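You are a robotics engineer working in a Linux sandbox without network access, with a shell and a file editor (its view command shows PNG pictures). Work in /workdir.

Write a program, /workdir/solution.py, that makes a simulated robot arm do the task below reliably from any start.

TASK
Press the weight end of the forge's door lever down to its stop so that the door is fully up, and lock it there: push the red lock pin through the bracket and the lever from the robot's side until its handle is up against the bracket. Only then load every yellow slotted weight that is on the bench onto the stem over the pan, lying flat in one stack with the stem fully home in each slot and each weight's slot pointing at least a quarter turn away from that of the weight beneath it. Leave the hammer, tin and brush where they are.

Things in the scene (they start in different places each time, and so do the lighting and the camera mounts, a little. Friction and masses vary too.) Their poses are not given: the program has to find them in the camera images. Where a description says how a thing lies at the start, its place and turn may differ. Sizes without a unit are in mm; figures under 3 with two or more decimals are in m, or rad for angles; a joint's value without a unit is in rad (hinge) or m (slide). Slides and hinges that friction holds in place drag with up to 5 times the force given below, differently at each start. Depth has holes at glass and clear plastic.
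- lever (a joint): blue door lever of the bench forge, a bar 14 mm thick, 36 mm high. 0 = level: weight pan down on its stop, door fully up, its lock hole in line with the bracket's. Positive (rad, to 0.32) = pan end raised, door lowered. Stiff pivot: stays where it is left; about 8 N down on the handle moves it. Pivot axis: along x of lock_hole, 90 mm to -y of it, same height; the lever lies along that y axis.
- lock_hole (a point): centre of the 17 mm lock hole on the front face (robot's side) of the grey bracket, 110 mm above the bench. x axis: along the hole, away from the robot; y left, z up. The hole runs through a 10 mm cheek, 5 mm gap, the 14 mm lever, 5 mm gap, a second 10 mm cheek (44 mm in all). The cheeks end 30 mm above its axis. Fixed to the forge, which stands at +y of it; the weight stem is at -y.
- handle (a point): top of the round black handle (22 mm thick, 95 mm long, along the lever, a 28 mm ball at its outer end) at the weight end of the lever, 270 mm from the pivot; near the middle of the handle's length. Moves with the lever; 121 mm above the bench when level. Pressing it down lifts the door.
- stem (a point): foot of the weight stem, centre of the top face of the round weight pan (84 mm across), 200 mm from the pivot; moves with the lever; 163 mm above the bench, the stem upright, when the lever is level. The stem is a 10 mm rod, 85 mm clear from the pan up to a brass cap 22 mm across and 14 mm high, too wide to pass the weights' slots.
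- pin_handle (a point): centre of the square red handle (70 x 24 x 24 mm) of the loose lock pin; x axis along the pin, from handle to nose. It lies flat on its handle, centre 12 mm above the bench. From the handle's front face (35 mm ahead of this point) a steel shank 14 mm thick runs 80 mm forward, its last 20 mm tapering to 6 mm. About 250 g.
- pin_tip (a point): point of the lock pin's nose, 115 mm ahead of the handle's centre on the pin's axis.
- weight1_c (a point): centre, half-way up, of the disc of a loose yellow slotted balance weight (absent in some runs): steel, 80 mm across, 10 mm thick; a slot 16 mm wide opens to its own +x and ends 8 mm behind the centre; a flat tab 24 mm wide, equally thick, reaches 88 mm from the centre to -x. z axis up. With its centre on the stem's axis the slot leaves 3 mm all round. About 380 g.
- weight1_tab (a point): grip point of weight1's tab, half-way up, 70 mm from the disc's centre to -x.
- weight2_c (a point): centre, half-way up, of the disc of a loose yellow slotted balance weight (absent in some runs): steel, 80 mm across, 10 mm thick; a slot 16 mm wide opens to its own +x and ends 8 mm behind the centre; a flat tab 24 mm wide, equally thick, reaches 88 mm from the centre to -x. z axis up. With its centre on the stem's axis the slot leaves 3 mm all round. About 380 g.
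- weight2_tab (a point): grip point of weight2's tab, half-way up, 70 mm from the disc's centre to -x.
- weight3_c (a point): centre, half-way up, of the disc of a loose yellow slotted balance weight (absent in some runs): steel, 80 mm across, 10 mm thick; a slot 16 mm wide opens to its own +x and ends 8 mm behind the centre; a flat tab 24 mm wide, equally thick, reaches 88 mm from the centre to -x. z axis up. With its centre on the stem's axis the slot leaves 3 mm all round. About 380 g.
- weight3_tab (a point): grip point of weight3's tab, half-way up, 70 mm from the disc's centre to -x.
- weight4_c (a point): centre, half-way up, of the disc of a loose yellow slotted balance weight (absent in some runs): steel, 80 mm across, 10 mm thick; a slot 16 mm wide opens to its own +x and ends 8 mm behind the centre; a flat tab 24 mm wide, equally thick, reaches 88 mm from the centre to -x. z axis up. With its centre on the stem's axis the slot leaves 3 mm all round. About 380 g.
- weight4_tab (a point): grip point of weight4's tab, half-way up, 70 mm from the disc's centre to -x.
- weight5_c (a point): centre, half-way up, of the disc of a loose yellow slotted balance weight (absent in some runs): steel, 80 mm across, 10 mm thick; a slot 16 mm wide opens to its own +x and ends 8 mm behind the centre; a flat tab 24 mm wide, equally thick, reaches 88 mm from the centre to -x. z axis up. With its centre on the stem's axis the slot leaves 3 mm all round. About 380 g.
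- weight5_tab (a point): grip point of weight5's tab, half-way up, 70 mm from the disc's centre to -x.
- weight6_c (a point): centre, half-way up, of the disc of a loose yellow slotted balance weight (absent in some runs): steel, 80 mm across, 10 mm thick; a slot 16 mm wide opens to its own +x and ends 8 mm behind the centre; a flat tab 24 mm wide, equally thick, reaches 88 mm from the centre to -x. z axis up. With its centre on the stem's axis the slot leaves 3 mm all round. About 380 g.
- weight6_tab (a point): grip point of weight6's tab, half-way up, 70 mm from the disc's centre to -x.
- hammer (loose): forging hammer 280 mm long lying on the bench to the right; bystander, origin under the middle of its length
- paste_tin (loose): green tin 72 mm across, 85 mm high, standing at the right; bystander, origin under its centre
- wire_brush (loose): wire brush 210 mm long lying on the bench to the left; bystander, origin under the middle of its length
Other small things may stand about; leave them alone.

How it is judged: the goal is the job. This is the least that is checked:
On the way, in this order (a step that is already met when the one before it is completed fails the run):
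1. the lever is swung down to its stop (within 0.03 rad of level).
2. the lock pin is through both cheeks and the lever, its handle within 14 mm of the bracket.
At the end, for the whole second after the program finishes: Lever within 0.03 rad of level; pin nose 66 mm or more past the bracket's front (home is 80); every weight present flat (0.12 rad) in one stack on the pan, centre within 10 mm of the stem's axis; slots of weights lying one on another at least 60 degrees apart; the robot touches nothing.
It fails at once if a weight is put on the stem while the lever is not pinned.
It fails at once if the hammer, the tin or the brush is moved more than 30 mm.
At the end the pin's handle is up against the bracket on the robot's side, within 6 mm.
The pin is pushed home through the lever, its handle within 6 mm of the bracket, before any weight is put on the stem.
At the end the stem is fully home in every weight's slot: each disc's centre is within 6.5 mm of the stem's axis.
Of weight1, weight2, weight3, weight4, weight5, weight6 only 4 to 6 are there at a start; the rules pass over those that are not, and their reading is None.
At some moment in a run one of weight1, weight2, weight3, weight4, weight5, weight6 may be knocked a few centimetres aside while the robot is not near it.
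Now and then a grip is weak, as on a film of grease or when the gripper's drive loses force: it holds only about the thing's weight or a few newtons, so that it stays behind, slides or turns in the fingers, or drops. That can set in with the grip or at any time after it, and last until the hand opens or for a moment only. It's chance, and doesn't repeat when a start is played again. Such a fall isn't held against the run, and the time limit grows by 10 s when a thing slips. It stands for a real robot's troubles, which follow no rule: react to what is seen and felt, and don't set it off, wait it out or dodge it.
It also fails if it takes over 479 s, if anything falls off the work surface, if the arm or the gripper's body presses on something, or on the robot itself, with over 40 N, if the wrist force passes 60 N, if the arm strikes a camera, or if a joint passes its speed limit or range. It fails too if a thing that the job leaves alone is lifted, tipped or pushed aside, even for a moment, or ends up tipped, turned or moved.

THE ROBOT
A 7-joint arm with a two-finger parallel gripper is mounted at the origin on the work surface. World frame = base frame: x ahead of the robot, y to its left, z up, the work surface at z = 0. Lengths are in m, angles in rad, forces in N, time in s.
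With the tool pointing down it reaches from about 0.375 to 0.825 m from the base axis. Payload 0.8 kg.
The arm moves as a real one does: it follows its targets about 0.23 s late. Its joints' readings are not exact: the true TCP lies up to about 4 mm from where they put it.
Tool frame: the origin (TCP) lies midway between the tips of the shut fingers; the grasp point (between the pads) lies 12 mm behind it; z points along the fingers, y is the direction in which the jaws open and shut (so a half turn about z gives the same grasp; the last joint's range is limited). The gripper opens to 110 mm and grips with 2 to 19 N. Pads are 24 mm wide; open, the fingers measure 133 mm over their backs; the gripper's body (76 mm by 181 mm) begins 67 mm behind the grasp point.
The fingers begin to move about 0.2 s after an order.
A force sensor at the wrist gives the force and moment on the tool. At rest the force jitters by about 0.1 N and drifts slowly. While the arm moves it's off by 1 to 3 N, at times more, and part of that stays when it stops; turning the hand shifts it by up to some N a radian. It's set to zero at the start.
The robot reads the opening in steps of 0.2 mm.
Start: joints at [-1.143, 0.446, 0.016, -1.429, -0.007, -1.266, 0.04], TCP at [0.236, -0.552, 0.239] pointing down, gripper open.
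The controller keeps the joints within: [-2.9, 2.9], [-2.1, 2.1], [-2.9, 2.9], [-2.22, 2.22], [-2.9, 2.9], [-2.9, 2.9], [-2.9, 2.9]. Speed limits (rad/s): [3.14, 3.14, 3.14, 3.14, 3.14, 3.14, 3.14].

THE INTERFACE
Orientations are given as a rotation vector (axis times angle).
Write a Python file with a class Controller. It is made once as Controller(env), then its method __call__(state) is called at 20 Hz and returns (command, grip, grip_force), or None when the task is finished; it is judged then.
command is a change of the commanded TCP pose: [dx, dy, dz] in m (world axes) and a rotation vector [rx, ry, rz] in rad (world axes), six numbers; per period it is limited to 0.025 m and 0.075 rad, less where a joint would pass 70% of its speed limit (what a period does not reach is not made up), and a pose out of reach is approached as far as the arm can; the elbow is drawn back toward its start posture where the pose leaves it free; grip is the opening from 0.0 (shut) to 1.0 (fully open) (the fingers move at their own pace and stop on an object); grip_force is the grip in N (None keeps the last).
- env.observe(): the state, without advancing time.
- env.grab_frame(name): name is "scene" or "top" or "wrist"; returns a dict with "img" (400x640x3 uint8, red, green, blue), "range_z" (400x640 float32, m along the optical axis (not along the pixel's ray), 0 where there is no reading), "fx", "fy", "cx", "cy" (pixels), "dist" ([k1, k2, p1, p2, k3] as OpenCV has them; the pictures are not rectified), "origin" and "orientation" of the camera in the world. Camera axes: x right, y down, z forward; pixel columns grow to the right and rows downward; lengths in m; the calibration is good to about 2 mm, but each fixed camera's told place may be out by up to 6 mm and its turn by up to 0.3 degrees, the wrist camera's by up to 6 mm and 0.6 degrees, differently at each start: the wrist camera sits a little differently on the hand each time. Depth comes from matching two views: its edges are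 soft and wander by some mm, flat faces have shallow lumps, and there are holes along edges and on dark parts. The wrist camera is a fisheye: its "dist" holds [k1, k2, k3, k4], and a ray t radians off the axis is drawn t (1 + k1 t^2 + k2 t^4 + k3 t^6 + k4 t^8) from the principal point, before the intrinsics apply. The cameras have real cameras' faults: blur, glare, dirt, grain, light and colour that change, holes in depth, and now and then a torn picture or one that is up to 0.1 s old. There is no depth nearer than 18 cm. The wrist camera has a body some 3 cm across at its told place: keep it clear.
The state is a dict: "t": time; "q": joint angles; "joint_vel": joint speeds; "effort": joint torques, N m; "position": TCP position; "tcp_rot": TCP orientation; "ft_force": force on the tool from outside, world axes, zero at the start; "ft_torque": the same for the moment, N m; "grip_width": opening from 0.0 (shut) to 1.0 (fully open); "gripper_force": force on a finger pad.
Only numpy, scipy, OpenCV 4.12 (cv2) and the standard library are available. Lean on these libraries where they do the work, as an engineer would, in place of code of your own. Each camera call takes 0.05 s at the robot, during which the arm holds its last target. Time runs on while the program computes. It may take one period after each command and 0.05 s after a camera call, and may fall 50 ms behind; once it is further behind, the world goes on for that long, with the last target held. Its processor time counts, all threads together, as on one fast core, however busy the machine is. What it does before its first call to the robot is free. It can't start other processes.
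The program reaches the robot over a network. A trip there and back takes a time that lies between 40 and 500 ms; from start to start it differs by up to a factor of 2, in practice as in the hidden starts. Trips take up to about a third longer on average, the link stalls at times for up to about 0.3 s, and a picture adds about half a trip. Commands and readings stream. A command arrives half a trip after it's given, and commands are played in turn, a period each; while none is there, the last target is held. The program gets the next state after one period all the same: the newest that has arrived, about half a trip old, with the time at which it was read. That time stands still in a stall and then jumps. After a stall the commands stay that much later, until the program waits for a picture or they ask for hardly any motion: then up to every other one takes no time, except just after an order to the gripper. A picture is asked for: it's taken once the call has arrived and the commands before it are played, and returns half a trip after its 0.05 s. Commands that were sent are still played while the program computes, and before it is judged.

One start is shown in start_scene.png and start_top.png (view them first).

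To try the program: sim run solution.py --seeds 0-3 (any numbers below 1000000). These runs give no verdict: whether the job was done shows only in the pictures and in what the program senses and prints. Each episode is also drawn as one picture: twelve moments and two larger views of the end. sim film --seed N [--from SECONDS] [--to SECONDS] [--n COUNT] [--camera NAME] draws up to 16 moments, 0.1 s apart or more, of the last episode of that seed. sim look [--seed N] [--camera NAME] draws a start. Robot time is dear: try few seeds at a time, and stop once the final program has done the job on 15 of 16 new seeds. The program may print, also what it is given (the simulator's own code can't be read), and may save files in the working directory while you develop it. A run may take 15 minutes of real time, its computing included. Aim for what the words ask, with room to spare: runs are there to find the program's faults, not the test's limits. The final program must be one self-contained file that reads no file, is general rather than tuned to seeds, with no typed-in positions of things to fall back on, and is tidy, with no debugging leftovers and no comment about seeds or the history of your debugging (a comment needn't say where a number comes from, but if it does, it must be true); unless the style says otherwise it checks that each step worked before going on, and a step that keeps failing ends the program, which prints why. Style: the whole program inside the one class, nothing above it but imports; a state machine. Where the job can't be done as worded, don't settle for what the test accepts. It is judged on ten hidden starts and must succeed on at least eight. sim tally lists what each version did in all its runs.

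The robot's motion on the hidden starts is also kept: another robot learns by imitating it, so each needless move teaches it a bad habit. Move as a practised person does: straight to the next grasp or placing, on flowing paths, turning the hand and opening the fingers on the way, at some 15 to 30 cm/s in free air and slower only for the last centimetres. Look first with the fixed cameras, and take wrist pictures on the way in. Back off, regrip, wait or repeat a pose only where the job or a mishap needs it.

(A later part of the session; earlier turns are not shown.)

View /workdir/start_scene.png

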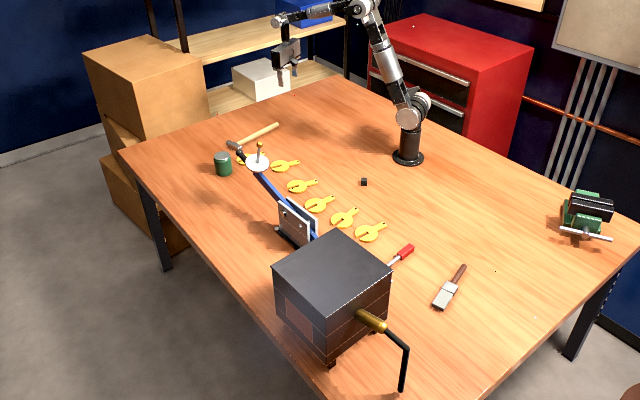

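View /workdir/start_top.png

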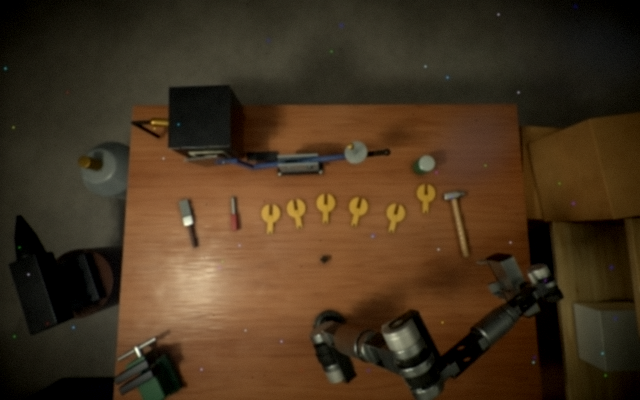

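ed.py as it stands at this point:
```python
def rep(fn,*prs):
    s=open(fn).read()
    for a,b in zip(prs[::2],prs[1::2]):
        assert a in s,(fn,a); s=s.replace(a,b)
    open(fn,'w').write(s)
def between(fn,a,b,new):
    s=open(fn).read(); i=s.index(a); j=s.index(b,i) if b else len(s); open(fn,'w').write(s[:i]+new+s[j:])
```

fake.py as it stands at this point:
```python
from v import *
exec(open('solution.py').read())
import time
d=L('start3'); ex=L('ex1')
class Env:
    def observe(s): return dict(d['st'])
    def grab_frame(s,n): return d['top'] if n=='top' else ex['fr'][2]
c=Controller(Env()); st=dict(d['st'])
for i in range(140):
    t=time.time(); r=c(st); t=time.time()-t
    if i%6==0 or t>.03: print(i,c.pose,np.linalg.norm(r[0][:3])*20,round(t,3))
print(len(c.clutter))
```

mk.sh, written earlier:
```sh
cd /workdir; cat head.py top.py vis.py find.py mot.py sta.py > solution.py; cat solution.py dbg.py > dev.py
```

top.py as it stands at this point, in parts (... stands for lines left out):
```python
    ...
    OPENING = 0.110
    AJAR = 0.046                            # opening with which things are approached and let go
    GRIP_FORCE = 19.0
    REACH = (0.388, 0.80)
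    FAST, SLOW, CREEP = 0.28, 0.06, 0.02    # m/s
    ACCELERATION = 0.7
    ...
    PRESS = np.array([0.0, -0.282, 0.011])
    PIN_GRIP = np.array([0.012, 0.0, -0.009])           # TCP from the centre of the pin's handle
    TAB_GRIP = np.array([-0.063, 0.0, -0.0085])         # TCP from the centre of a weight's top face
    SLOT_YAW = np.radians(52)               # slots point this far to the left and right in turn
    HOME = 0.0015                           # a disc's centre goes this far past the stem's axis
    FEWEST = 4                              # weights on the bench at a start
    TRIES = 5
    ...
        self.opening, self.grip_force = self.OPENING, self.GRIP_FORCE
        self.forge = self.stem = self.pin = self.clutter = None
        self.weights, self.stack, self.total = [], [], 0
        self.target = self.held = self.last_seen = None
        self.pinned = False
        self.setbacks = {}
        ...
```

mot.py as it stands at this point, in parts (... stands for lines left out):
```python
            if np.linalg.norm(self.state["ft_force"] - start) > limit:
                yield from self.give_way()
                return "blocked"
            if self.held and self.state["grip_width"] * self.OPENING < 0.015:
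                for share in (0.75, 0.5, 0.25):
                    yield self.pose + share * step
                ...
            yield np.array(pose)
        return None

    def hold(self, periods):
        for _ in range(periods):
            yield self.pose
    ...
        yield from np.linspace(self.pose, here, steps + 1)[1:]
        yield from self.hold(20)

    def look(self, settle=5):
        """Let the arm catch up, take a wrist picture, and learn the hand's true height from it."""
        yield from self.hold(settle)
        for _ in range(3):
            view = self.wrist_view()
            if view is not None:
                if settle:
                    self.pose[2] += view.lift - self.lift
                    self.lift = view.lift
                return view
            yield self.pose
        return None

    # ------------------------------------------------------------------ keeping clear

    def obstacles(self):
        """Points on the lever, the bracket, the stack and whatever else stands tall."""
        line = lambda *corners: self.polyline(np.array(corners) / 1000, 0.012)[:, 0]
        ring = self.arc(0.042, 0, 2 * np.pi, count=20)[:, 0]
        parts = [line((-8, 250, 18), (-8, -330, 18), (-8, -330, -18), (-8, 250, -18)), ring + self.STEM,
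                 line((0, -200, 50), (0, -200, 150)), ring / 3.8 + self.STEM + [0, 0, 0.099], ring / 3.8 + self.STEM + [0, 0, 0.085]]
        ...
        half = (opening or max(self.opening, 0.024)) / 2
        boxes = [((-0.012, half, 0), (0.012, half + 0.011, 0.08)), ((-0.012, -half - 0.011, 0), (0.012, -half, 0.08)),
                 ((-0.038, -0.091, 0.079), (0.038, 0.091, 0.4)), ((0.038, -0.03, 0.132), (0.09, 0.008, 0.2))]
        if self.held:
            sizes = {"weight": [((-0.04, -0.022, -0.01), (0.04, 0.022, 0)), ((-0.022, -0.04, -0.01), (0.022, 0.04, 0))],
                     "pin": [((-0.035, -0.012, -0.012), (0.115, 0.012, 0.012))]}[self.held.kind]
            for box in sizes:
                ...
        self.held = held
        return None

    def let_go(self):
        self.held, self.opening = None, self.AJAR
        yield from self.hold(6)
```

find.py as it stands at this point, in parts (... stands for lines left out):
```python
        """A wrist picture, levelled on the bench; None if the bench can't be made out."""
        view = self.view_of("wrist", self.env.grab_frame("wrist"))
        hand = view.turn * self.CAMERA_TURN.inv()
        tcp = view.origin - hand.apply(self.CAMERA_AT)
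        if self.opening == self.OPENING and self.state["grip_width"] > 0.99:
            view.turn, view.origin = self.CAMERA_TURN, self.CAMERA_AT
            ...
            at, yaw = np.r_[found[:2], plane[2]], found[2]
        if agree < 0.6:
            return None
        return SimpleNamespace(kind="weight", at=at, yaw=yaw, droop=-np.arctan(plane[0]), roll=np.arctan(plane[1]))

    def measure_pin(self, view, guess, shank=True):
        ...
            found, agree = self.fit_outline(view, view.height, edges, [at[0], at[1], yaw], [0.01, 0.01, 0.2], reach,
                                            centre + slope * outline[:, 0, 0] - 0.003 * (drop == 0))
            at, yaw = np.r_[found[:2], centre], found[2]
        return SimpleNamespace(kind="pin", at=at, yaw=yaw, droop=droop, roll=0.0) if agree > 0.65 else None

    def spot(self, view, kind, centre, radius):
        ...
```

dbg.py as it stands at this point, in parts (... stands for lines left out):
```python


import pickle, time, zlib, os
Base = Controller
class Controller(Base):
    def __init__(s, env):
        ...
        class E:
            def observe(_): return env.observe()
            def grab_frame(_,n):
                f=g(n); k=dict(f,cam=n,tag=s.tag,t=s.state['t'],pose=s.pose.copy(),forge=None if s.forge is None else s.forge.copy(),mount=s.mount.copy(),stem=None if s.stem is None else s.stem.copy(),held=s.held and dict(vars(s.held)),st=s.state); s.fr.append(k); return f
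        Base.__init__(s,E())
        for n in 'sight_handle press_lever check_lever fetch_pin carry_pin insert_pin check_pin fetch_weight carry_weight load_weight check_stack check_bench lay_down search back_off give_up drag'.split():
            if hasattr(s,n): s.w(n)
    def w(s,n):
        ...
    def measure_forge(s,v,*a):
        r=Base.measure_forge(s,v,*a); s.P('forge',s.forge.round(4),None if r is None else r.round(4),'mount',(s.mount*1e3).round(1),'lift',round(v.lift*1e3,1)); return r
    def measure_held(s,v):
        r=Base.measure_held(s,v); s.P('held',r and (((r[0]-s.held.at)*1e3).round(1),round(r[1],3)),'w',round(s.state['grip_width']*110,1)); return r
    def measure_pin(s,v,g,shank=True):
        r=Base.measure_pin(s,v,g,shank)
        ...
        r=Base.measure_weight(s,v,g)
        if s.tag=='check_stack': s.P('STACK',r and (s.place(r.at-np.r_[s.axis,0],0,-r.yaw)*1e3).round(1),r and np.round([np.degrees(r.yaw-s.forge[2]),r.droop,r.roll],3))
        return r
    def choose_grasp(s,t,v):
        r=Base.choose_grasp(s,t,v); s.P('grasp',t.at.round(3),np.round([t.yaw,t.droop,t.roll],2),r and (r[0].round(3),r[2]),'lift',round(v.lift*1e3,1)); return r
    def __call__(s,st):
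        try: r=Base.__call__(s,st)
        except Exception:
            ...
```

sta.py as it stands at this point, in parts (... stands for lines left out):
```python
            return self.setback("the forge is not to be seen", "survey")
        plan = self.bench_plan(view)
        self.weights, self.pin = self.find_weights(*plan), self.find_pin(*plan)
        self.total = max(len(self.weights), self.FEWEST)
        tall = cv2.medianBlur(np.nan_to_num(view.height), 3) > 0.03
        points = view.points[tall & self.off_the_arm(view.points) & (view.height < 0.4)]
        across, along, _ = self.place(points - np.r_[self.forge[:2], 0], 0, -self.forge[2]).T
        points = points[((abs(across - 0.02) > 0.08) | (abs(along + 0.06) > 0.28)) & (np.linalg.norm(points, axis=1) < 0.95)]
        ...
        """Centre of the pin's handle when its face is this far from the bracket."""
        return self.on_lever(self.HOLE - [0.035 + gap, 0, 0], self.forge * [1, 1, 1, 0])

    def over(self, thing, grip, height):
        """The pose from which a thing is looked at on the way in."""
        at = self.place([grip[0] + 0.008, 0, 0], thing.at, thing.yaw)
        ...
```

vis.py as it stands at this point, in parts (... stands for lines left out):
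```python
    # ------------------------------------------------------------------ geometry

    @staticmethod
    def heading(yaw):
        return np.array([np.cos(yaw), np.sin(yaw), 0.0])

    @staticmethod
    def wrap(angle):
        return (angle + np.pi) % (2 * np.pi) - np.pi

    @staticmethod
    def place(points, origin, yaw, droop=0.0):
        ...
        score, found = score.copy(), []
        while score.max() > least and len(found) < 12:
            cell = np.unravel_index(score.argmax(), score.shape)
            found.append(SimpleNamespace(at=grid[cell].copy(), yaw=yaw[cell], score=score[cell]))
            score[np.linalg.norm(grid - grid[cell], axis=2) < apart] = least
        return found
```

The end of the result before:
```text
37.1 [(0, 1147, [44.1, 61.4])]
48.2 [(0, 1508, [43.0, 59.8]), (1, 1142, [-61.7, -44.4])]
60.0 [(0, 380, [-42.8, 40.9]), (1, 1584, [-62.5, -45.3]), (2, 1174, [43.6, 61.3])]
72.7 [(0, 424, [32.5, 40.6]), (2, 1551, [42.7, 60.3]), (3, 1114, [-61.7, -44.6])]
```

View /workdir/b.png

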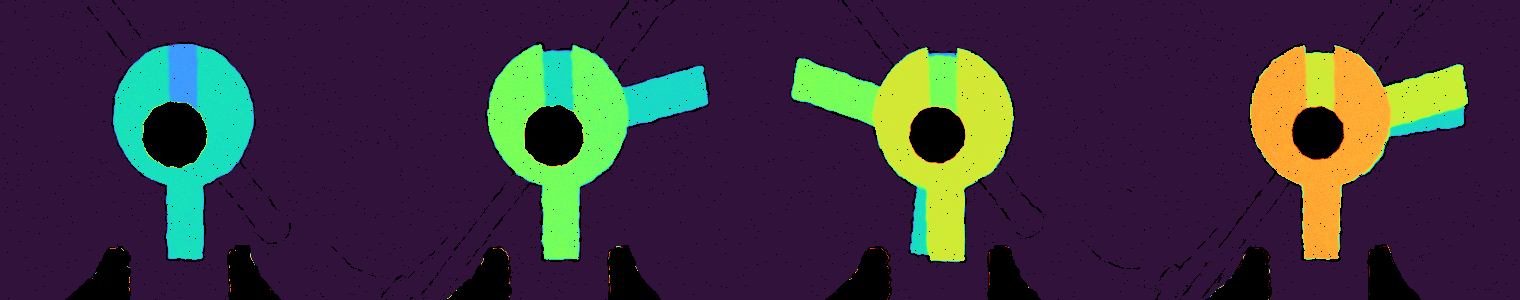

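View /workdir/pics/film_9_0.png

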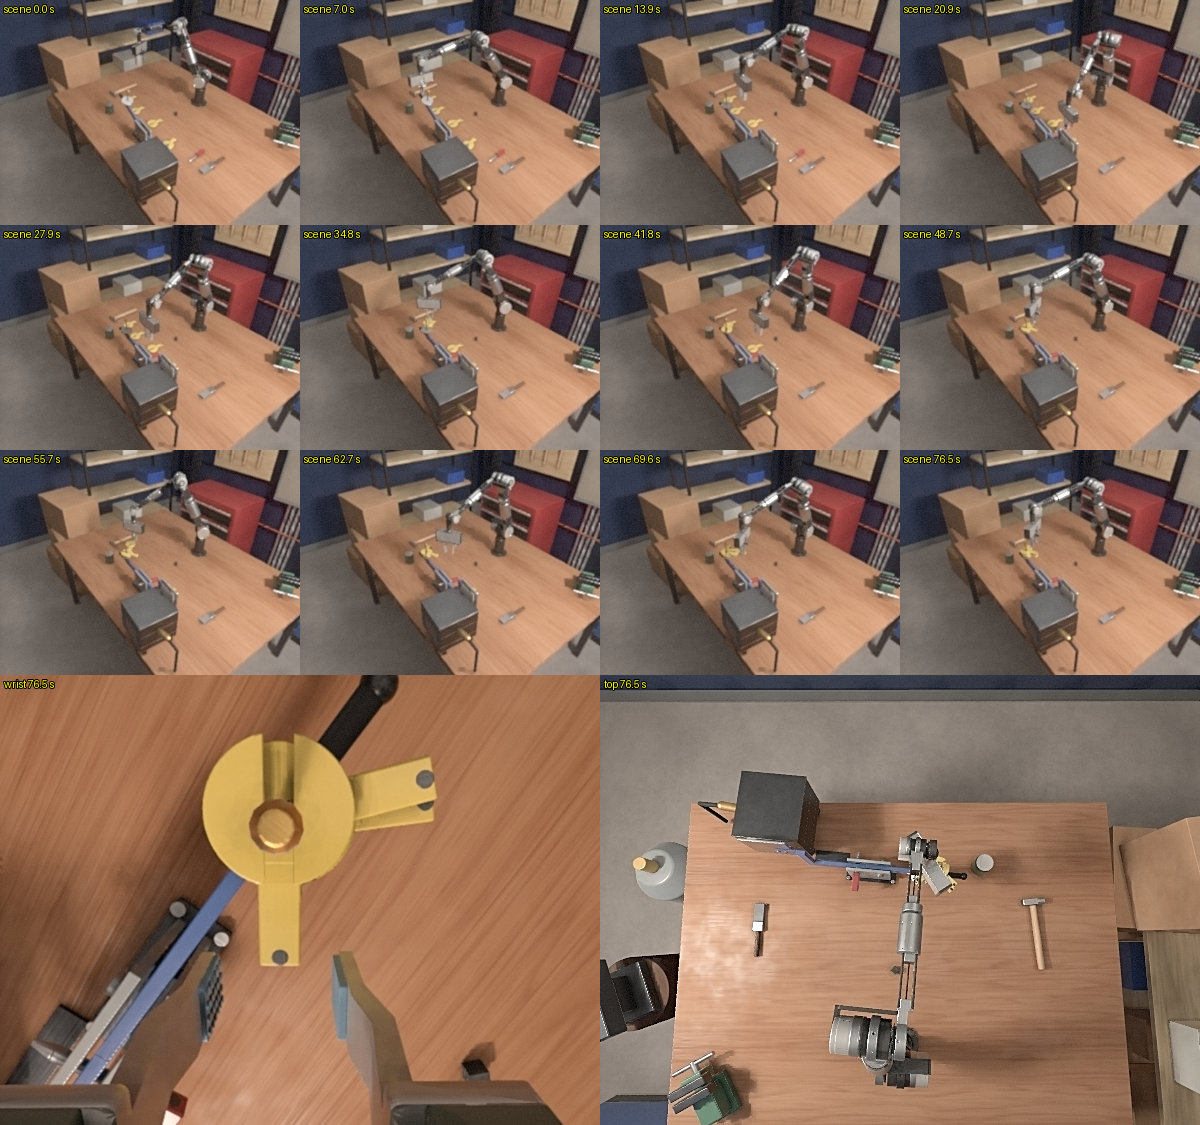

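```bash
cd /workdir; python3 - <<'E'
from ed import *
rep('top.py',"np.radians(52)","np.radians(60)","HOME = 0.0015 ","HOME = 0.002  ","REACH = (0.388, 0.80)","REACH = (0.385, 0.80)",
"self.target = self.held = self.last_seen = None","self.sites = []                     # where things lay at the start: room to put one down\n        self.held = self.put_down = None")
between('find.py',"    def spot(",None,'''    def spot(self, view, kind, centre, radius, bed=0.0):
        """All things of a kind that a wrist picture shows around a point, lying at the height of the bed."""
        z, measure = (self.THICK, self.measure_weight) if kind == "weight" else (0.018, self.measure_pin)
        height, grid = self.plan_view(view, view.height, centre[:2] - radius, centre[:2] + radius, bed + z)
        known = np.isfinite(height) & (height < bed + 0.06)
        height = np.where(known, np.maximum(height - bed, 0), 0).astype(np.float32)
        filled = cv2.blur(height, (7, 7)) / np.maximum(cv2.blur(known.astype(np.float32), (7, 7)), 0.1)
        plan = np.clip(np.where(known, height, filled) / z, 0, 2.5)
        found = []
        for guess in self.peaks(*self.match(kind, plan), grid, 0.45, 0.03):
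            thing = measure(view, guess)
            if thing and all(np.linalg.norm(thing.at - other.at) > 0.009 for other in found):
                found.append(thing)
        return found

    def measure_held(self, view):
        """How far the held thing has slid forward and drooped in the fingers, from its silhouette, or None."""
        seen = SimpleNamespace(**vars(view))
        seen.turn, seen.origin = view.in_hand
        if self.held.kind == "weight":
            outline, wall = self.rim[self.rim[:, 0, 0] < 0.018], self.THICK
        else:
            outline, wall = np.concatenate([self.pin_shank, self.pin_ends]), 0.0

        def edges(p):
            return self.walls_shown(seen, self.place(outline, self.slipped(p[0], p[2]) + [0, p[1], 0], 0,
                                                     self.held.droop + p[2]), wall)

        p, agree = self.fit_outline(seen, view.blind, edges, np.zeros(3), [0.005, 0.001, 0.06], 30)
        return (p[0], p[2]) if agree > 0.7 else None

    def slipped(self, slide, droop):
        """The held thing's place in the hand after sliding and drooping about the pads."""
        return self.place(self.held.at - self.PADS, self.PADS + [slide, 0, 0], 0, droop)

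    def measure_hanging(self, view):
        """How steeply the held thing hangs from the pads; a droop too slight to show in depth counts as none."""
        points = view.in_hand[0].apply(view.local[::2, ::2].reshape(-1, 3)) + view.in_hand[1] - self.PADS
        span = np.hypot(points[:, 0], points[:, 2])
        points = points[(span > 0.06) & (span < 0.108) & (abs(points[:, 1]) < 0.03)]
        return np.median(np.arctan2(-points[:, 2], points[:, 0])) + 0.05 if len(points) > 40 else 0.0
''')
rep('top.py',"    SLOT_YAW","    PADS = np.array([0.0, 0.0, 0.005])                  # about here a thing turns in the fingers\n    SLOT_YAW")
between('mot.py',"    def look(","    # ------------------------------------------------------------------ keeping",'''    def look(self, settle=5):
        """Let the arm catch up, take a wrist picture, and learn the hand's true height from it."""
        yield from self.hold(settle)
        for attempt in range(4):
            view = self.wrist_view()
            if view is not None and not settle:
                return view
            if view is not None:
                astray = np.linalg.norm(view.tcp + [0, 0, self.lift] - self.pose[:3]) > 0.006
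                if attempt or not (astray or abs(view.lift - self.lift) > (0.002 if self.lift else np.inf)):
                    self.pose[2] += view.lift - self.lift
                    self.lift = view.lift
                    if astray:
                        self.pose, self.hand = self.measured_pose(self.pose[3]), Rotation.from_rotvec(self.state["tcp_rot"])
                    return view
            yield from self.hold(8)
        return None

''')
rep('find.py',"        tcp = view.origin - hand.apply(self.CAMERA_AT)","        view.tcp = tcp = view.origin - hand.apply(self.CAMERA_AT)")
between('mot.py',"    def choose_grasp","    def let_go",'''    def grasps(self, thing):
        """Grasps from best to worst: (TCP in the thing's frame, hand's turn and lean, opening, fit for the job).

        Those unfit for the job only serve to move the thing to where a better one is possible.
        """
        if thing.kind == "weight":
            grips = [self.TAB_GRIP, self.TAB_GRIP - [0.012, 0, 0]]
        else:
            grips = [self.PIN_GRIP + shift for shift in ([0, 0, 0], [-0.015, 0, 0], [0, 0, 0.009], [-0.015, 0, 0.009])]
        for lean in (0.0, -0.3, -0.55):
            yield from ((grip, 0.0, lean, opening, True) for grip in grips for opening in (self.AJAR, 0.034))
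        for lean in (0.0, -0.35, 0.35, -0.7, 0.7):
            if thing.kind == "weight":
                yield from ((self.TAB_GRIP * [0, 0, 1], turn, lean, 0.096, False)
                            for turn in (0, 0.75, -0.75, np.pi, 0.75 - np.pi, np.pi - 0.75))
            yield from ((grip, turn, lean, 0.036, False) for grip in grips for turn in (0, np.pi))

    def choose_grasp(self, thing, view):
        """The best grasp that is within reach and leaves room for the hand, or None."""
        seen = view.points[::3, ::3].reshape(-1, 3)
        seen = seen[(np.linalg.norm(seen[:, :2] - thing.at[:2], axis=1) < 0.13) & (seen[:, 2] > 0.006)
                    & (seen[:, 2] < thing.at[2] + 0.035)]
        x, y, _ = self.place(seen - thing.at, 0, -thing.yaw).T
        own = ((abs(y) < 0.0155) & (x > -0.092)) | ((np.hypot(x, y) < 0.044) & (thing.kind == "weight"))
        seen, tall = seen[~own], self.obstacles()
        for grip, turn, lean, opening, fit in self.grasps(thing):
            at = self.place(grip + [0, 0, 0.012 * abs(np.sin(lean))], thing.at, thing.yaw, thing.droop)
            pose = self.pose_at(at, thing.yaw + turn, thing.droop * np.cos(turn) + lean)
            pose[2] = max(pose[2], 0.0015 + 0.012 * abs(np.sin(pose[4]))) + self.SAG
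            up = self.place([0, 0, 1], 0, *pose[3:])
            wrist = np.linalg.norm((pose[:3] + 0.25 * up)[:2])
            if (self.REACH[0] - 0.005 + 0.03 * abs(lean) < wrist < self.REACH[1]
                    and abs(self.wrap(pose[3] - thing.yaw - turn)) < 0.2
                    and self.clearance(pose, seen, opening) > 0.001
                    and self.clearance([self.shifted(pose, k * up) for k in (0, 0.02, 0.04, 0.06)], tall, opening) > 0.006):
                inside = Rotation.from_euler("ZY", pose[3:]).inv().apply(thing.at - pose[:3] + [0, 0, self.SAG])
                held = SimpleNamespace(kind=thing.kind, at=inside * [1, 0, 1], droop=-lean, turn=turn, source=thing)
                return SimpleNamespace(pose=pose, opening=opening, held=held, fit=fit)
        return None

    def grasp(self, grasp):
        """Come down along the fingers and shut them. Returns what went wrong, if anything."""
        self.opening, pose = grasp.opening, grasp.pose
        up = self.place([0, 0, 1], 0, *pose[3:])
        far = np.linalg.norm((self.pose - pose)[:2]) > 0.04 or np.linalg.norm((self.pose - pose)[3:]) > 0.3
        legs = self.route(self.shifted(pose, 0.06 * up)) if far else []
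        trouble = yield from self.move(*legs, (self.shifted(pose, 0.035 * up), self.FAST, 0.02),
                                       (self.shifted(pose, 0.015 * up), self.FAST, 0.0), (pose, self.SLOW, 0), limit=12)
        if trouble:
            return trouble
        self.opening = 0.0
        yield from self.hold(9)
        self.held = grasp.held
        return None

''')
rep('mot.py',"        self.held, self.opening = None, self.AJAR\n","        self.opening = max(self.AJAR, self.state[\"grip_width\"] * self.OPENING + 0.016)\n        self.held = None\n",
"        if self.held:\n            sizes","        if self.held and not self.held.turn:\n            sizes")
rep('sta.py',"        self.total = max(len(self.weights), self.FEWEST)\n","        self.total = max(len(self.weights), self.FEWEST)\n        self.sites = self.weights + [self.pin] * bool(self.pin)\n")
between('sta.py',"    def over(self",None,'''    def over(self, thing, ahead):
        """The pose from which a thing is looked at on the way in; from higher up if its place is unsure."""
        at = self.place([ahead, 0, 0], thing.at, thing.yaw)
        at[:2] *= np.clip(np.linalg.norm(at[:2]), self.REACH[0] + 0.005, 0.76) / np.linalg.norm(at[:2])
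        pose, points = self.pose_at(np.r_[at[:2], 0.135 if thing.sure else 0.21], thing.yaw), self.obstacles()
        while self.clearance(pose, points) < 0.02 and pose[2] < 0.3:
            pose[2] += 0.02
        return pose

    def pick_up(self, thing, view, then):
        grasp = self.choose_grasp(thing, view)
        if grasp is None:
            thing.put_off = 1.0
            return self.setback(f"no room to grasp the {thing.kind}", f"fetch_{thing.kind}")
        if (yield from self.grasp(grasp)):
            return self.setback(f"the fingers met something beside the {thing.kind}", "back_off")
        self.weights = [weight for weight in self.weights if weight is not thing]
        return then if grasp.fit else self.setback(f"the {thing.kind} lies awkwardly", "move_aside")

    def fetch_pin(self):
        if self.pin is None:
            return "search"
        self.opening = self.AJAR
        yield from self.move(*self.route(self.over(self.pin, 0.02)))
        view = yield from self.look()
        found = self.spot(view, "pin", self.pin.at, 0.08 if self.pin.sure else 0.2) if view else []
        if not found:
            return self.setback("the pin is not where it was expected", "search")
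        self.pin = found[0]
        return (yield from self.pick_up(self.pin, view, "carry_pin"))

    def carry_pin(self):
        """Bring the pin's nose before the hole and see that the pin still sits right."""
        goal = self.holding_at(self.pin_out(0.100), self.forge[2])
        trouble = yield from self.move(*self.route(goal, (0, 0, 0.05), -0.02 * self.heading(self.forge[2])))
        return (yield from self.check_grip(trouble, 0.08, "insert_pin"))

    def pin_at(self, gap):
        return self.holding_at(self.pin_out(gap) + [0, 0, self.LOAD_SAG], self.forge[2])

    def push_pin(self, *legs):
        """Follow the legs, push the handle against the bracket and let go. False if the pin stuck before it was in."""
        trouble = yield from self.move(*legs, (self.pin_at(0.004), self.SLOW, 0), (self.pin_at(-0.003), self.CREEP, 0), limit=20)
        if trouble == "blocked" and np.linalg.norm((self.pose - self.pin_at(0))[:3]) > 0.035:
            return False
        yield from self.hold(2)
        yield from self.let_go()
        return True

    def insert_pin(self):
        if (yield from self.push_pin((self.pin_at(0.092), self.SLOW, 0.003), (self.pin_at(0.07), 0.7 * self.SLOW, 0))):
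            return "check_pin"
        yield from self.move((self.pin_at(0.100), self.SLOW, 0), limit=55)
        return self.setback("the pin does not go in", "lay_down")

    def check_pin(self):
        """From above the bracket, see that the handle is up against it; if not, grip it again and push."""
        above = self.pose_at(self.pin_out(-0.005) + [0, 0, 0.085], self.forge[2])
        yield from self.move((self.shifted(self.pose, [0, 0, max(0.16 - self.pose[2], 0)]), self.FAST, 0.03),
                             (above, self.FAST, 0), limit=55)
        view = yield from self.look()
        if view is None:
            return self.setback("the bracket is not to be seen", "check_pin")
        points = self.place(view.points[::2, ::2].reshape(-1, 3) - self.pin_out(0), 0, -self.forge[2])
        points = points[(abs(points[:, 1]) < 0.01) & (abs(points[:, 2]) < 0.04) & (abs(points[:, 0] + 0.045) < 0.07)]
        if len(points) < 100:
            self.pin = self.somewhere(self.pin_out(0.04))
            return self.setback("the pin is not in the bracket", "fetch_pin")
        guess = SimpleNamespace(at=self.pin_out(-0.035 - np.percentile(points[:, 0], 3)), yaw=self.forge[2])
        pin = self.measure_pin(view, guess, shank=False)
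        if pin is None:
            return self.setback("the pin's handle can't be measured", "check_pin")
        gap = (self.pin_out(0) - pin.at) @ self.heading(self.forge[2])
        if gap < 0.003:
            self.pinned = True
            return "fetch_weight"
        grip = self.PIN_GRIP * [0, 0, 1]
        pose = self.pose_at(self.place(grip, pin.at, pin.yaw, pin.droop), pin.yaw, pin.droop)
        held = SimpleNamespace(kind="pin", at=-grip, droop=0.0, turn=0.0, source=pin)
        if (yield from self.grasp(SimpleNamespace(pose=pose, opening=self.AJAR, held=held))):
            return self.setback("the fingers met something beside the pin", "check_pin")
        if (yield from self.push_pin((self.pin_at(max(gap, 0.005)), self.CREEP, 0.002))):
            return self.setback("the pin was not home", "check_pin")
        yield from self.move((self.pin_at(0.100), self.SLOW, 0), limit=55)
        return self.setback("the pin does not go in", "lay_down")

    # ------------------------------------------------------------------ states: the weights

    def note_weights(self, found):
        """Put newly seen weights on the list, in place of older sightings of them."""
        self.weights = found + [old for old in self.weights
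                                if all(np.linalg.norm(old.at[:2] - new.at[:2]) > 0.04 for new in found)]

    def fetch_weight(self):
        """Pick up the weight nearest to the stem, so that the growing stack overhangs none."""
        if not self.weights:
            return "search" if len(self.stack) < self.total else "check_bench"
        self.weights.sort(key=lambda w: w.sure + w.put_off + np.linalg.norm(w.at[:2] - self.stem[:2]))
        guess = self.weights.pop(0)
        self.opening = self.AJAR
        yield from self.move(*self.route(self.over(guess, -0.055)))
        view = yield from self.look()
        found = self.spot(view, "weight", guess.at, 0.11 if guess.sure else 0.2) if view else []
        if not found:
            return self.setback("a weight is not where it was expected", "search")
        found.sort(key=lambda w: np.linalg.norm(w.at[:2] - guess.at[:2]) - 50 * max(w.at[2] - 0.012, 0))
        self.note_weights(found)
        return (yield from self.pick_up(found[0], view, "carry_weight"))

    def stack_top(self):
        return self.PAN_Z + len(self.stack) * self.THICK

    def weight_at(self, short, hover):
        """The pose that holds the weight this far short of the stem's axis and this far above its bed."""
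        at = np.r_[self.stem[:2], self.stack_top() + self.THICK + hover]
        return self.holding_at(at - short * self.heading(self.slot_yaw), self.slot_yaw)

    def carry_weight(self):
        """Bring the slot's mouth before the stem and see how the weight sits in the fingers."""
        if self.stack:
            side = -np.copysign(1, self.wrap(self.stack[-1].yaw - self.forge[2]))
        else:
            side = np.copysign(1, self.place(self.stem - self.pose[:3], 0, -self.forge[2])[1])
        self.slot_yaw = self.forge[2] + side * self.SLOT_YAW
        goal = self.weight_at(0.066, 0.016)
        leave = (0, 0, 0.05 if self.pose[2] < 0.1 else 0.01)
        trouble = yield from self.move(*self.route(goal, leave, -0.025 * self.heading(self.slot_yaw)))
        return (yield from self.check_grip(trouble, 0.25, "load_weight"))

    def seat_weight(self, *legs):
        """Follow the legs, slide the weight home, lower it and let go. False if it stuck before it was on."""
        at = self.weight_at
        trouble = yield from self.move(*legs, (at(-self.HOME, 0.005), self.SLOW, 0.003),
                                       (at(-self.HOME, -0.0005), self.CREEP, 0), limit=15)
        if trouble == "blocked" and np.linalg.norm((self.pose - at(0, 0))[:2]) > 0.012:
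            return False
        yield from self.let_go()
        return True

    def load_weight(self):
        at = self.weight_at
        if (yield from self.seat_weight((at(0.052, 0.011), self.SLOW, 0.004), (at(0.036, 0.009), 0.7 * self.SLOW, 0))):
            return "check_stack"
        yield from self.move((at(0.066, 0.016), self.SLOW, 0), limit=55)
        return self.setback("the weight does not go on", "lay_down")

    def check_stack(self):
        """From just above, see that the weight lies flat, home and turned enough; if not, seat it again."""
        yaw, top = self.slot_yaw, self.stack_top() + self.THICK
        above = self.pose_at(np.r_[self.stem[:2], top + 0.06] + self.TAB_GRIP[0] * self.heading(yaw), yaw)
        yield from self.move((self.shifted(self.pose, [0, 0, max(top + 0.03 - self.pose[2], 0)]), self.FAST, 0.02),
                             (above, self.FAST, 0), limit=55)
        view = yield from self.look()
        if view is None:
            return self.setback("the stack is not to be seen", "check_stack")
        cap = self.arc(0.011, 0, 2 * np.pi, self.CAP_Z)
        axis, agree = self.fit_outline(view, view.blind, lambda p: cap + [p[0], p[1], 0], self.stem[:2], [0.004, 0.004], 20)
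        axis = np.r_[axis if agree > 0.8 else self.stem[:2], top]
        self.stem[:2] += 0.6 * (axis - self.stem)[:2]
        weight = self.measure_weight(view, SimpleNamespace(at=axis, yaw=yaw))
        if weight is None or weight.at[2] < top - 0.005:
            weight = next((w for w in self.spot(view, "weight", axis, 0.1, self.stack_top())
                           if w.at[2] > top - 0.005), None)
        if weight is None:
            self.weights.append(self.somewhere(axis - 0.08 * self.heading(yaw)))
            return self.setback("the weight is not on the stack", "fetch_weight")
        along, across, _ = self.place(weight.at - axis, 0, -weight.yaw)
        turned = not self.stack or abs(self.wrap(weight.yaw - self.stack[-1].yaw)) > np.radians(100)
        flat = weight.at[2] < top + 0.004 and np.hypot(weight.droop, weight.roll) < 0.06
        if along > -0.002 and np.hypot(along, across) < 0.005 and turned and flat:
            self.stack.append(weight)
            return "fetch_weight"

        grip = self.TAB_GRIP
        pose = self.pose_at(self.place(grip, weight.at, weight.yaw, weight.droop), weight.yaw, weight.droop)
        held = SimpleNamespace(kind="weight", at=-grip, droop=0.0, turn=0.0, source=weight)
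        if (yield from self.grasp(SimpleNamespace(pose=pose, opening=self.AJAR, held=held))):
            return self.setback("the fingers met something beside the weight", "check_stack")
        raised = self.holding_at(np.r_[weight.at[:2], max(weight.at[2], top) + 0.006], weight.yaw)
        if along > -0.035 and abs(across) < 0.008:
            if (yield from self.seat_weight((raised, 2 * self.CREEP, 0.003))):
                return self.setback("the weight was not seated", "check_stack")
        yield from self.move((raised, self.SLOW, 0.003),
                             (self.shifted(raised, -(0.07 + along) * self.heading(weight.yaw)), self.SLOW, 0), limit=30)
        return self.setback("the weight was not on the stem", "carry_weight")

    def check_bench(self):
        """See that no weight is left."""
        view = self.top_view()
        self.weights = self.find_weights(*self.bench_plan(view)) if view else []
        yield self.pose
        if self.weights:
            return self.setback("there is another weight", "fetch_weight")
        print(f"Done: lever pinned, {len(self.stack)} weights on the stem.")
        return None

    # ------------------------------------------------------------------ states: mishaps

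    def somewhere(self, at):
        """A thing believed to lie near a point."""
        return self.thing(np.r_[at[:2], self.THICK], np.arctan2(at[1], at[0]), sure=False)

    def expect(self, kind, thing):
        """Note where the pin or a weight now lies, and name the state that fetches it."""
        if kind == "pin":
            self.pin = thing
        else:
            self.weights.append(thing)
        return f"fetch_{kind}"

    def dropped(self):
        kind, self.held = self.held.kind, None
        here = self.measured_pose(0.0)
        return self.setback(f"the {kind} slipped out", self.expect(kind, self.somewhere(here[:3] + 0.04 * self.heading(here[3]))))

    def check_grip(self, trouble, most_droop, then):
        """After a carry: go on if the thing sits well enough in the fingers, else mend the grip."""
        view = None if trouble else (yield from self.look(0))
        yield self.pose
        if self.empty():
            return self.dropped()
        slip = view and self.measure_held(view)
        if slip is None or abs(slip[1]) > most_droop or not -0.006 < slip[0] < 0.012:
            return self.setback(f"the {self.held.kind} does not sit right in the fingers", "lay_down")
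        if abs(slip[0]) > 0.0015 or abs(slip[1]) > 0.03:
            self.held.at, self.held.droop = self.slipped(*slip), self.held.droop + slip[1]
        return then

    def free_site(self):
        """The nearest place with room to put the held thing down."""
        points = self.obstacles()

        def cost(site):
            crowded = any(np.linalg.norm(site.at[:2] - other.at[:2]) < 0.09 for other in self.weights)
            cramped = np.linalg.norm(points[:, :2] - site.at[:2], axis=1).min() < 0.065
            return 2 * crowded + cramped + np.linalg.norm(site.at[:2] - self.pose[:2])

        return min(self.sites, key=cost)

    def move_aside(self):
        """Carry a thing that can't be gripped for the job to a free place, turned the usual way."""
        held, site = self.held, self.free_site()
        goal = self.pose_at(site.at, site.yaw + held.turn, self.pose[4])
        goal[:3] = np.r_[site.at[:2], self.THICK if held.kind == "weight" else 0.012] - self.place(held.at, 0, *goal[3:])
        goal[2] += 0.002
        trouble = yield from self.move(*self.route(self.shifted(goal, [0, 0, 0.015]), (0, 0, 0.045), (0, 0, 0.035)),
                                       (goal, self.SLOW, 0))
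        if trouble == "lost":
            return self.dropped()
        yield from self.let_go()
        self.expect(held.kind, self.thing(site.at, goal[3] - held.turn))
        return "back_off"

    def lay_down(self):
        """Put a thing that has shifted in the fingers on the bench, far end first, to grip it afresh."""
        kind, site, length = self.held.kind, self.free_site(), 0.103
        far_end = site.at * [1, 1, 0] + (0.04 if kind == "weight" else 0.115) * self.heading(site.yaw)

        def propped(angle, pitch, rise=0.0):
            return self.pose_at(self.place([-length, 0, 0], far_end + [0, 0, 0.004 + rise], site.yaw, angle), site.yaw, pitch)

        above = propped(0.0, 0.0, 0.16)
        leave = -0.03 * self.heading(self.pose[3]) + [0, 0, max(0.16 - self.pose[2], 0)]
        trouble = yield from self.move(*self.route(above, leave), limit=30)
        view = None if trouble == "lost" else (yield from self.look(1))
        if self.empty():
            return self.dropped()
        droop = self.measure_hanging(view) if view else 0.0
        lean = min(droop, 0.5)
        steep = droop - lean + 0.05
        legs = [(propped(steep, -lean, 0.03), self.FAST, 0.01)]
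        legs += [(propped(steep * share, -lean * share), self.SLOW, 0.01) for share in (1, 0.75, 0.5, 0.25, 0)]
        trouble = yield from self.move(*legs)
        if trouble == "lost":
            return self.dropped()
        yield from self.let_go()
        self.expect(kind, self.thing(site.at, site.yaw))
        return "back_off"

    def back_off(self):
        """Lift the open fingers clear and go on to look at the thing again."""
        yield from self.move((self.shifted(self.pose, self.place([0, 0, 0.06], 0, *self.pose[3:])), self.FAST, 0), limit=55)
        return "fetch_weight" if self.pinned else "fetch_pin"

    def search(self):
        """Look for a missing thing with the top camera, and then over the whole bench with the wrist camera."""
        kind = "weight" if self.pinned else "pin"
        unknown = lambda things: [new for new in things if new and (kind == "pin" or all(
            np.linalg.norm(new.at[:2] - old.at[:2]) > 0.04 for old in self.weights))]
        view = self.top_view()
        plan = view and self.bench_plan(view)
        found = unknown(self.find_weights(*plan) if self.pinned else [self.find_pin(*plan)]) if view else []
        found = [new for new in found if all(np.linalg.norm(new.at[:2] - old[:2]) > 0.03 for old in self.tried)]
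        self.tried += [new.at for new in found]
        spots = [span * self.heading(bearing) + [0, 0, 0.35] for span, bearing in
                 ((0.52, -0.7), (0.52, 0.0), (0.52, 0.7), (0.72, -0.35), (0.72, 0.1))]
        while spots and not found:
            spots.sort(key=lambda at: np.linalg.norm(at - self.pose[:3]))
            at = spots.pop(0)
            yield from self.move(*self.route(self.pose_at(at, np.arctan2(at[1], at[0]))))
            view = yield from self.look()
            found = unknown(self.spot(view, kind, at, 0.28)) if view else []
        yield self.pose
        if not found and not self.weights * self.pinned:
            return self.setback(f"the missing {kind} is nowhere to be seen", "search")
        for thing in found:
            self.expect(kind, thing)
        return f"fetch_{kind}"

    def give_up(self):
        yield from self.hold(2)
        return None
''')
rep('mot.py','self.held and self.state["grip_width"] * self.OPENING < 0.015','self.held and self.empty()',"    def hold(self",'''    def empty(self):
        return self.state["grip_width"] * self.OPENING < 0.015

    def hold(self''')
rep('top.py',"self.held = self.put_down = None","self.tried = []                     # where the top camera has already sent a search\n        self.held = self.slot_yaw = None")
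rep('vis.py',"""    @staticmethod
    def peaks(score""","""    @staticmethod
    def thing(at, yaw, kind=None, droop=0.0, roll=0.0, sure=True):
        return SimpleNamespace(at=at, yaw=yaw, kind=kind, droop=droop, roll=roll, sure=sure, put_off=0.0)

    def peaks(self, score""","SimpleNamespace(at=grid[cell].copy(), yaw=yaw[cell], score=score[cell])","self.thing(grid[cell].copy(), yaw[cell])")
rep('find.py','SimpleNamespace(kind="weight", at=at, yaw=yaw, droop=-np.arctan(plane[0]), roll=np.arctan(plane[1]))','self.thing(at, yaw, "weight", -np.arctan(plane[0]), np.arctan(plane[1]))','SimpleNamespace(kind="pin", at=at, yaw=yaw, droop=droop, roll=0.0)','self.thing(at, yaw, "pin", droop)')
rep('sta.py','SimpleNamespace(at=self.pin_out(-0.035 - np.percentile(points[:, 0], 3)), yaw=self.forge[2])','self.thing(self.pin_out(-0.035 - np.percentile(points[:, 0], 3)), self.forge[2])','SimpleNamespace(at=axis, yaw=yaw)','self.thing(axis, yaw)')
rep('dbg.py',"r and (((r[0]-s.held.at)*1e3).round(1),round(r[1],3))","r and np.round([r[0]*1e3,r[1]],3)","r and (r[0].round(3),r[2])","r and (r.pose.round(3),r.opening,r.fit)","give_up drag","give_up move_aside","len(g)==2","len(g)==2 and s.tag=='check_stack'",
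"    def __call__","""    def measure_hanging(s,v):
        r=Base.measure_hanging(s,v); s.P('hanging',r); return r
    def __call__""","dict(vars(s.held))","dict(vars(s.held),source=None)")
E
sed -i 's/np.set_printoptions.*/np.set_printoptions(precision=4,suppress=True,linewidth=200)/' v.py; sed -i 's/^Base = Controller/Base = Controller; np.set_printoptions(suppress=True,linewidth=200)/' dbg.py
sh mk.sh; python3 fake.py | tail -2; rm d/r*.txt; sim run dev.py --seeds 1-4; tail -n 100 d/r*.txt
```

```text
138 [ 0.6114 -0.2189  0.2265 -1.6301  0.0001] 0.14700185362531784 0.0
1018
seed 1: ran (13.42 s, 0.89 s of it while the program computed)
  peaks (forces smoothed over 0.04 s; joint_speed as a share of its limit): {'wrist_N': 0.56, 'joint_speed': 0.21}
  printed:
    4.4 s: the lever's handle is not to be seen
    5.6 s: the lever's handle is not to be seen
    6.9 s: the lever's handle is not to be seen
    8.2 s: the lever's handle is not to be seen
    9.4 s: the lever's handle is not to be seen
    Giving up: the lever's handle is not to be seen, 6 times.
    log r1e43
seed 2: stopped at 129.44 s: the program stopped with an error, or used up its computing time (129.44 s, 1.94 s of it while the program computed)
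  peaks (forces smoothed over 0.04 s; joint_speed as a share of its limit): {'wrist_N': 38.24, 'joint_speed': 0.24}
  printed:
    Traceback (most recent call last):
      File "/workdir/dev.py", line 1166, in __call__
        pickle.dump(dict(log=s.log,fr=s.fr),open(f'/workdir/d/{name}.pkl','wb'))
        ~~~~~~~~~~~^^^^^^^^^^^^^^^^^^^^^^^^^^^^^^^^^^^^^^^^^^^^^^^^^^^^^^^^^^^^^
    OSError: [Errno 27] File too large
    22.6 s: the pin does not go in
    33.8 s: the pin does not sit right in the fingers
    47.6 s: the pin does not go in
    58.6 s: the pin does not sit right in the fingers
    68.7 s: the pin does not sit right in the fingers
    78.8 s: the pin does not sit right in the fingers
    89.2 s: the pin does not sit right in the fingers
    103.6 s: the pin does not go in
    118.1 s: the pin does not go in
    Giving up: the pin does not sit right in the fingers, 6 times.
    log rc095
seed 3: ran (80.2 s, 1.57 s of it while the program computed)
  peaks (forces smoothed over 0.04 s; joint_speed as a share of its limit): {'wrist_N': 20.35, 'joint_speed': 0.26}
  printed:
    19.3 s: the pin does not sit right in the fingers
    31.0 s: the pin does not sit right in the fingers
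    42.8 s: the pin does not sit right in the fingers
    54.7 s: the pin does not sit right in the fingers
    66.6 s: the pin does not sit right in the fingers
    Giving up: the pin does not sit right in the fingers, 6 times.
    log r3b80
seed 4: ran (113.86 s, 1.52 s of it while the program computed)
  peaks (forces smoothed over 0.04 s; joint_speed as a share of its limit): {'wrist_N': 36.04, 'joint_speed': 0.38}
  printed:
    23.2 s: the pin does not go in
    65.8 s: the weight slipped out
    Done: lever pinned, 6 weights on the stem.
    log re223
seed 1 drawn, picture: /workdir/pics/film_13_1.png
seed 2 drawn, picture: /workdir/pics/film_13_2.png
seed 3 drawn, picture: /workdir/pics/film_13_3.png
seed 4 drawn, picture: /workdir/pics/film_13_4.png
4 run
==> d/r1e43.txt <==
4.4 sight_handle forge [0.6207 0.1686 0.0973 0.1801] None mount [-3.3  3.5 -1.3 -1.1] lift -4.5
4.4 sight_handle SETBACK the lever's handle is not to be seen sight_handle
5.6 sight_handle forge [0.6207 0.1686 0.0973 0.1801] None mount [-3.2  3.7 -1.1 -0.4] lift -4.3
5.6 sight_handle SETBACK the lever's handle is not to be seen sight_handle
6.9 sight_handle forge [0.6207 0.1686 0.0973 0.1801] None mount [-3.1  4.1 -1.3  2.3] lift -4.6
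6.9 sight_handle SETBACK the lever's handle is not to be seen sight_handle
8.2 sight_handle forge [0.6207 0.1686 0.0973 0.1801] None mount [-3.3  3.6 -0.8 -0.7] lift -4.0
8.2 sight_handle SETBACK the lever's handle is not to be seen sight_handle
9.4 sight_handle forge [0.6207 0.1686 0.0973 0.1801] None mount [-3.1  3.9 -0.8  1.3] lift -4.1
9.4 sight_handle SETBACK the lever's handle is not to be seen sight_handle
10.7 sight_handle forge [0.6207 0.1686 0.0973 0.1801] None mount [-3.3  3.9 -1.1 -2.3] lift -4.3
10.7 sight_handle SETBACK the lever's handle is not to be seen sight_handle

==> d/r3b80.txt <==
4.0 sight_handle forge [0.6257 0.0365 0.027  0.141 ] [0.6256 0.0335 0.0194 0.1471] mount [-0.5 -0.7  1.1 -3.9] lift -3.3
11.1 check_lever forge [0.6256 0.0335 0.0194 0.    ] [0.6269 0.0356 0.0146 0.0004] mount [-0.5 -0.7  1.1 -3.9] lift -3.2
14.4 fetch_pin grasp [0.423 0.433 0.012] [-0.02 -0.    0.  ] (array([ 0.435,  0.433,  0.003, -0.024, -0.001]), 0.046, True) lift -3.0
19.3 carry_pin held [-1.411 -0.084] w 23.9
19.3 carry_pin SETBACK the pin does not sit right in the fingers lay_down
22.2 lay_down hanging 0.0
26.2 fetch_pin grasp [0.42  0.43  0.012] [0.01 0.   0.  ] (array([0.432, 0.43 , 0.004, 0.006, 0.002]), 0.046, True) lift -3.1
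31.0 carry_pin held [-2.335 -0.114] w 23.9
31.0 carry_pin SETBACK the pin does not sit right in the fingers lay_down
34.0 lay_down hanging 0.0
38.0 fetch_pin grasp [0.419 0.43  0.012] [-0. -0.  0.] (array([ 0.431,  0.43 ,  0.003, -0.001, -0.002]), 0.046, True) lift -3.1
42.8 carry_pin held [-1.776 -0.113] w 23.9
42.8 carry_pin SETBACK the pin does not sit right in the fingers lay_down
45.7 lay_down hanging 0.0
49.7 fetch_pin grasp [0.42  0.429 0.012] [-0.  0.  0.] (array([ 0.432,  0.429,  0.003, -0.003,  0.004]), 0.046, True) lift -3.1
54.7 carry_pin held [-1.855 -0.117] w 23.9
54.7 carry_pin SETBACK the pin does not sit right in the fingers lay_down
57.6 lay_down hanging 0.0
61.5 fetch_pin grasp [0.42  0.43  0.012] [-0. -0.  0.] (array([ 0.432,  0.43 ,  0.003, -0.001, -0.001]), 0.046, True) lift -3.1
66.6 carry_pin held [-1.762 -0.096] w 23.9
66.6 carry_pin SETBACK the pin does not sit right in the fingers lay_down
69.7 lay_down hanging 0.0
73.7 fetch_pin grasp [0.42  0.429 0.012] [-0.  0.  0.] (array([ 0.432,  0.429,  0.003, -0.001,  0.001]), 0.046, True) lift -3.1
78.4 carry_pin held [-2.089 -0.11 ] w 23.9
78.4 carry_pin SETBACK the pin does not sit right in the fingers lay_down

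==> d/rc095.txt <==
4.0 sight_handle forge [ 0.6114  0.0927 -0.0656  0.2304] [ 0.6117  0.0897 -0.0812  0.2351] mount [ -5.7  -1.5  -3.3 -13. ] lift -3.9
11.7 check_lever forge [ 0.6117  0.0897 -0.0812  0.    ] [ 0.6125  0.0933 -0.0781  0.0009] mount [ -5.7  -1.5  -3.3 -13. ] lift -3.8
14.4 fetch_pin grasp [0.506 0.339 0.012] [0.29 0.   0.  ] (array([0.518, 0.342, 0.003, 0.288, 0.002]), 0.046, True) lift -3.7
19.2 carry_pin held [-0.217 -0.07 ] w 23.9
22.6 insert_pin SETBACK the pin does not go in lay_down
25.1 lay_down hanging 0.0
29.2 fetch_pin grasp [0.493 0.331 0.012] [ 0.36 -0.    0.  ] (array([ 0.504,  0.335,  0.003,  0.358, -0.003]), 0.046, True) lift -3.8
33.8 carry_pin held [-1.153 -0.083] w 23.9
33.8 carry_pin SETBACK the pin does not sit right in the fingers lay_down
35.4 lay_down hanging 0.0
39.5 fetch_pin grasp [0.506 0.336 0.012] [ 0.35 -0.    0.  ] (array([ 0.517,  0.34 ,  0.003,  0.346, -0.001]), 0.046, True) lift -3.8
44.2 carry_pin held [-0.942 -0.078] w 23.9
47.6 insert_pin SETBACK the pin does not go in lay_down
50.1 lay_down hanging 0.0
54.2 fetch_pin grasp [0.493 0.331 0.012] [0.36 0.   0.  ] (array([0.505, 0.336, 0.003, 0.358, 0.002]), 0.046, True) lift -3.8
58.6 carry_pin held [-1.361 -0.12 ] w 23.9
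58.6 carry_pin SETBACK the pin does not sit right in the fingers lay_down
60.1 lay_down hanging 0.0
64.1 fetch_pin grasp [0.506 0.336 0.012] [ 0.35 -0.    0.  ] (array([ 0.518,  0.34 ,  0.003,  0.345, -0.003]), 0.046, True) lift -3.8
68.7 carry_pin held [-1.379 -0.091] w 23.9
68.7 carry_pin SETBACK the pin does not sit right in the fingers lay_down
70.2 lay_down hanging 0.0
74.2 fetch_pin grasp [0.506 0.336 0.012] [ 0.34 -0.01  0.  ] (array([ 0.517,  0.34 ,  0.003,  0.344, -0.005]), 0.046, True) lift -3.9
78.8 carry_pin held [-1.231 -0.094] w 24.1
78.8 carry_pin SETBACK the pin does not sit right in the fingers lay_down
80.4 lay_down hanging 0.0
84.5 fetch_pin grasp [0.506 0.336 0.012] [0.34 0.   0.  ] (array([0.517, 0.34 , 0.003, 0.339, 0.001]), 0.046, True) lift -3.9
89.2 carry_pin held [-1.303 -0.08 ] w 23.9
89.2 carry_pin SETBACK the pin does not sit right in the fingers lay_down
91.7 lay_down hanging 0.0
95.6 fetch_pin grasp [0.506 0.335 0.012] [ 0.35 -0.01  0.  ] (array([ 0.517,  0.34 ,  0.004,  0.345, -0.006]), 0.046, True) lift -3.9
100.2 carry_pin held [-1.19  -0.072] w 23.9
103.6 insert_pin SETBACK the pin does not go in lay_down
106.2 lay_down hanging 0.0
110.2 fetch_pin grasp [0.492 0.331 0.012] [0.36 0.   0.  ] (array([0.503, 0.335, 0.003, 0.359, 0.001]), 0.046, True) lift -3.8
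114.6 carry_pin held [-1.011 -0.078] w 23.9
118.1 insert_pin SETBACK the pin does not go in lay_down
120.7 lay_down hanging 0.0
124.6 fetch_pin grasp [0.491 0.331 0.012] [0.36 0.   0.  ] (array([0.502, 0.335, 0.003, 0.358, 0.001]), 0.046, True) lift -3.8
129.2 carry_pin held [-1.207 -0.101] w 24.1
129.2 carry_pin SETBACK the pin does not sit right in the fingers lay_down

==> d/re223.txt <==
4.4 sight_handle forge [ 0.6773  0.1121 -0.0839  0.2418] [ 0.6795  0.1129 -0.0757  0.2352] mount [-0.1 -0.8 -6.1 -7.1] lift -3.8
12.2 check_lever forge [ 0.6795  0.1129 -0.0757  0.    ] [ 0.6821  0.1171 -0.0766 -0.0005] mount [-0.1 -0.8 -6.1 -7.1] lift -3.6
15.0 fetch_pin grasp [0.426 0.369 0.012] [ 0.14 -0.01  0.  ] (array([ 0.438,  0.37 ,  0.004,  0.139, -0.005]), 0.046, True) lift -3.2
19.7 carry_pin held [-0.978 -0.06 ] w 23.9
23.2 insert_pin SETBACK the pin does not go in lay_down
25.7 lay_down hanging 0.0
29.8 fetch_pin grasp [0.404 0.364 0.012] [0.16 0.01 0.  ] (array([0.416, 0.365, 0.003, 0.161, 0.005]), 0.046, True) lift -3.3
34.3 carry_pin held [-1.221 -0.06 ] w 24.1
38.2 check_pin pin [ 2.2 -0.1 -4.6] (np.float64(0.012), np.float64(-0.079))
40.8 fetch_weight grasp [ 0.564 -0.004  0.01 ] [ 0.21 -0.    0.01] (array([ 0.503, -0.018,  0.002,  0.214, -0.001]), 0.046, True) lift -3.2
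45.9 carry_weight held [0.188 0.013] w 23.7
48.9 check_stack cap-stem [-0.6 -1.5] 1.0 lift -3.7
48.9 check_stack STACK [  1.5   3.1 172.8] [-59.59    0.001   0.001]
51.8 fetch_weight grasp [ 0.524 -0.18   0.01 ] [ 0.22 -0.    0.  ] (array([ 0.462, -0.194,  0.002,  0.217, -0.001]), 0.046, True) lift -3.2
56.5 carry_weight held [0.059 0.054] w 23.7
59.6 check_stack cap-stem [-0.8 -0.1] 1.0 lift -3.7
59.6 check_stack STACK [  2.2  -0.  182.8] [60.858 -0.     0.004]
62.5 fetch_weight grasp [0.479 0.111 0.01 ] [-0.05  0.   -0.  ] (array([ 0.416,  0.114,  0.002, -0.048,  0.   ]), 0.046, True) lift -3.1
65.8 carry_weight SETBACK the weight slipped out fetch_weight
67.4 fetch_weight grasp [0.477 0.112 0.01 ] [-0.02  0.   -0.  ] (array([ 0.414,  0.113,  0.002, -0.019,  0.   ]), 0.046, True) lift -3.4
72.9 carry_weight held [1.234 0.026] w 23.7
75.8 check_stack cap-stem [ 0.3 -0.6] 1.0 lift -3.7
75.8 check_stack STACK [  2.7   1.9 192.8] [-59.89    0.001  -0.002]
79.0 fetch_weight grasp [ 0.522 -0.315  0.01 ] [-0.08 -0.    0.  ] (array([ 0.459, -0.31 ,  0.002, -0.08 , -0.   ]), 0.046, True) lift -3.3
84.0 carry_weight held [-0.419  0.016] w 23.7
87.0 check_stack cap-stem [-0.7  0.5] 1.0 lift -3.7
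87.0 check_stack STACK [  1.3  -1.  202.8] [60.204 -0.001 -0.002]
90.3 fetch_weight grasp [0.527 0.235 0.01 ] [-0.12  0.   -0.  ] (array([ 0.465,  0.243,  0.002, -0.125,  0.001]), 0.046, True) lift -3.2
95.6 carry_weight held [0.319 0.018] w 23.7
98.5 check_stack cap-stem [ 0.6 -0.5] 1.0 lift -3.7
98.5 check_stack STACK [  2.1   1.5 212.8] [-59.653  -0.001  -0.002]
101.8 fetch_weight grasp [ 0.554 -0.43   0.01 ] [-0.15 -0.    0.  ] (array([ 0.492, -0.42 ,  0.002, -0.149, -0.001]), 0.046, True) lift -3.4
107.2 carry_weight held [-0.607  0.104] w 23.7
110.5 check_stack cap-stem [-0.7  0.4] 0.93 lift -3.7
110.5 check_stack STACK [  2.1   0.1 222.7] [60.768 -0.002  0.001]
```

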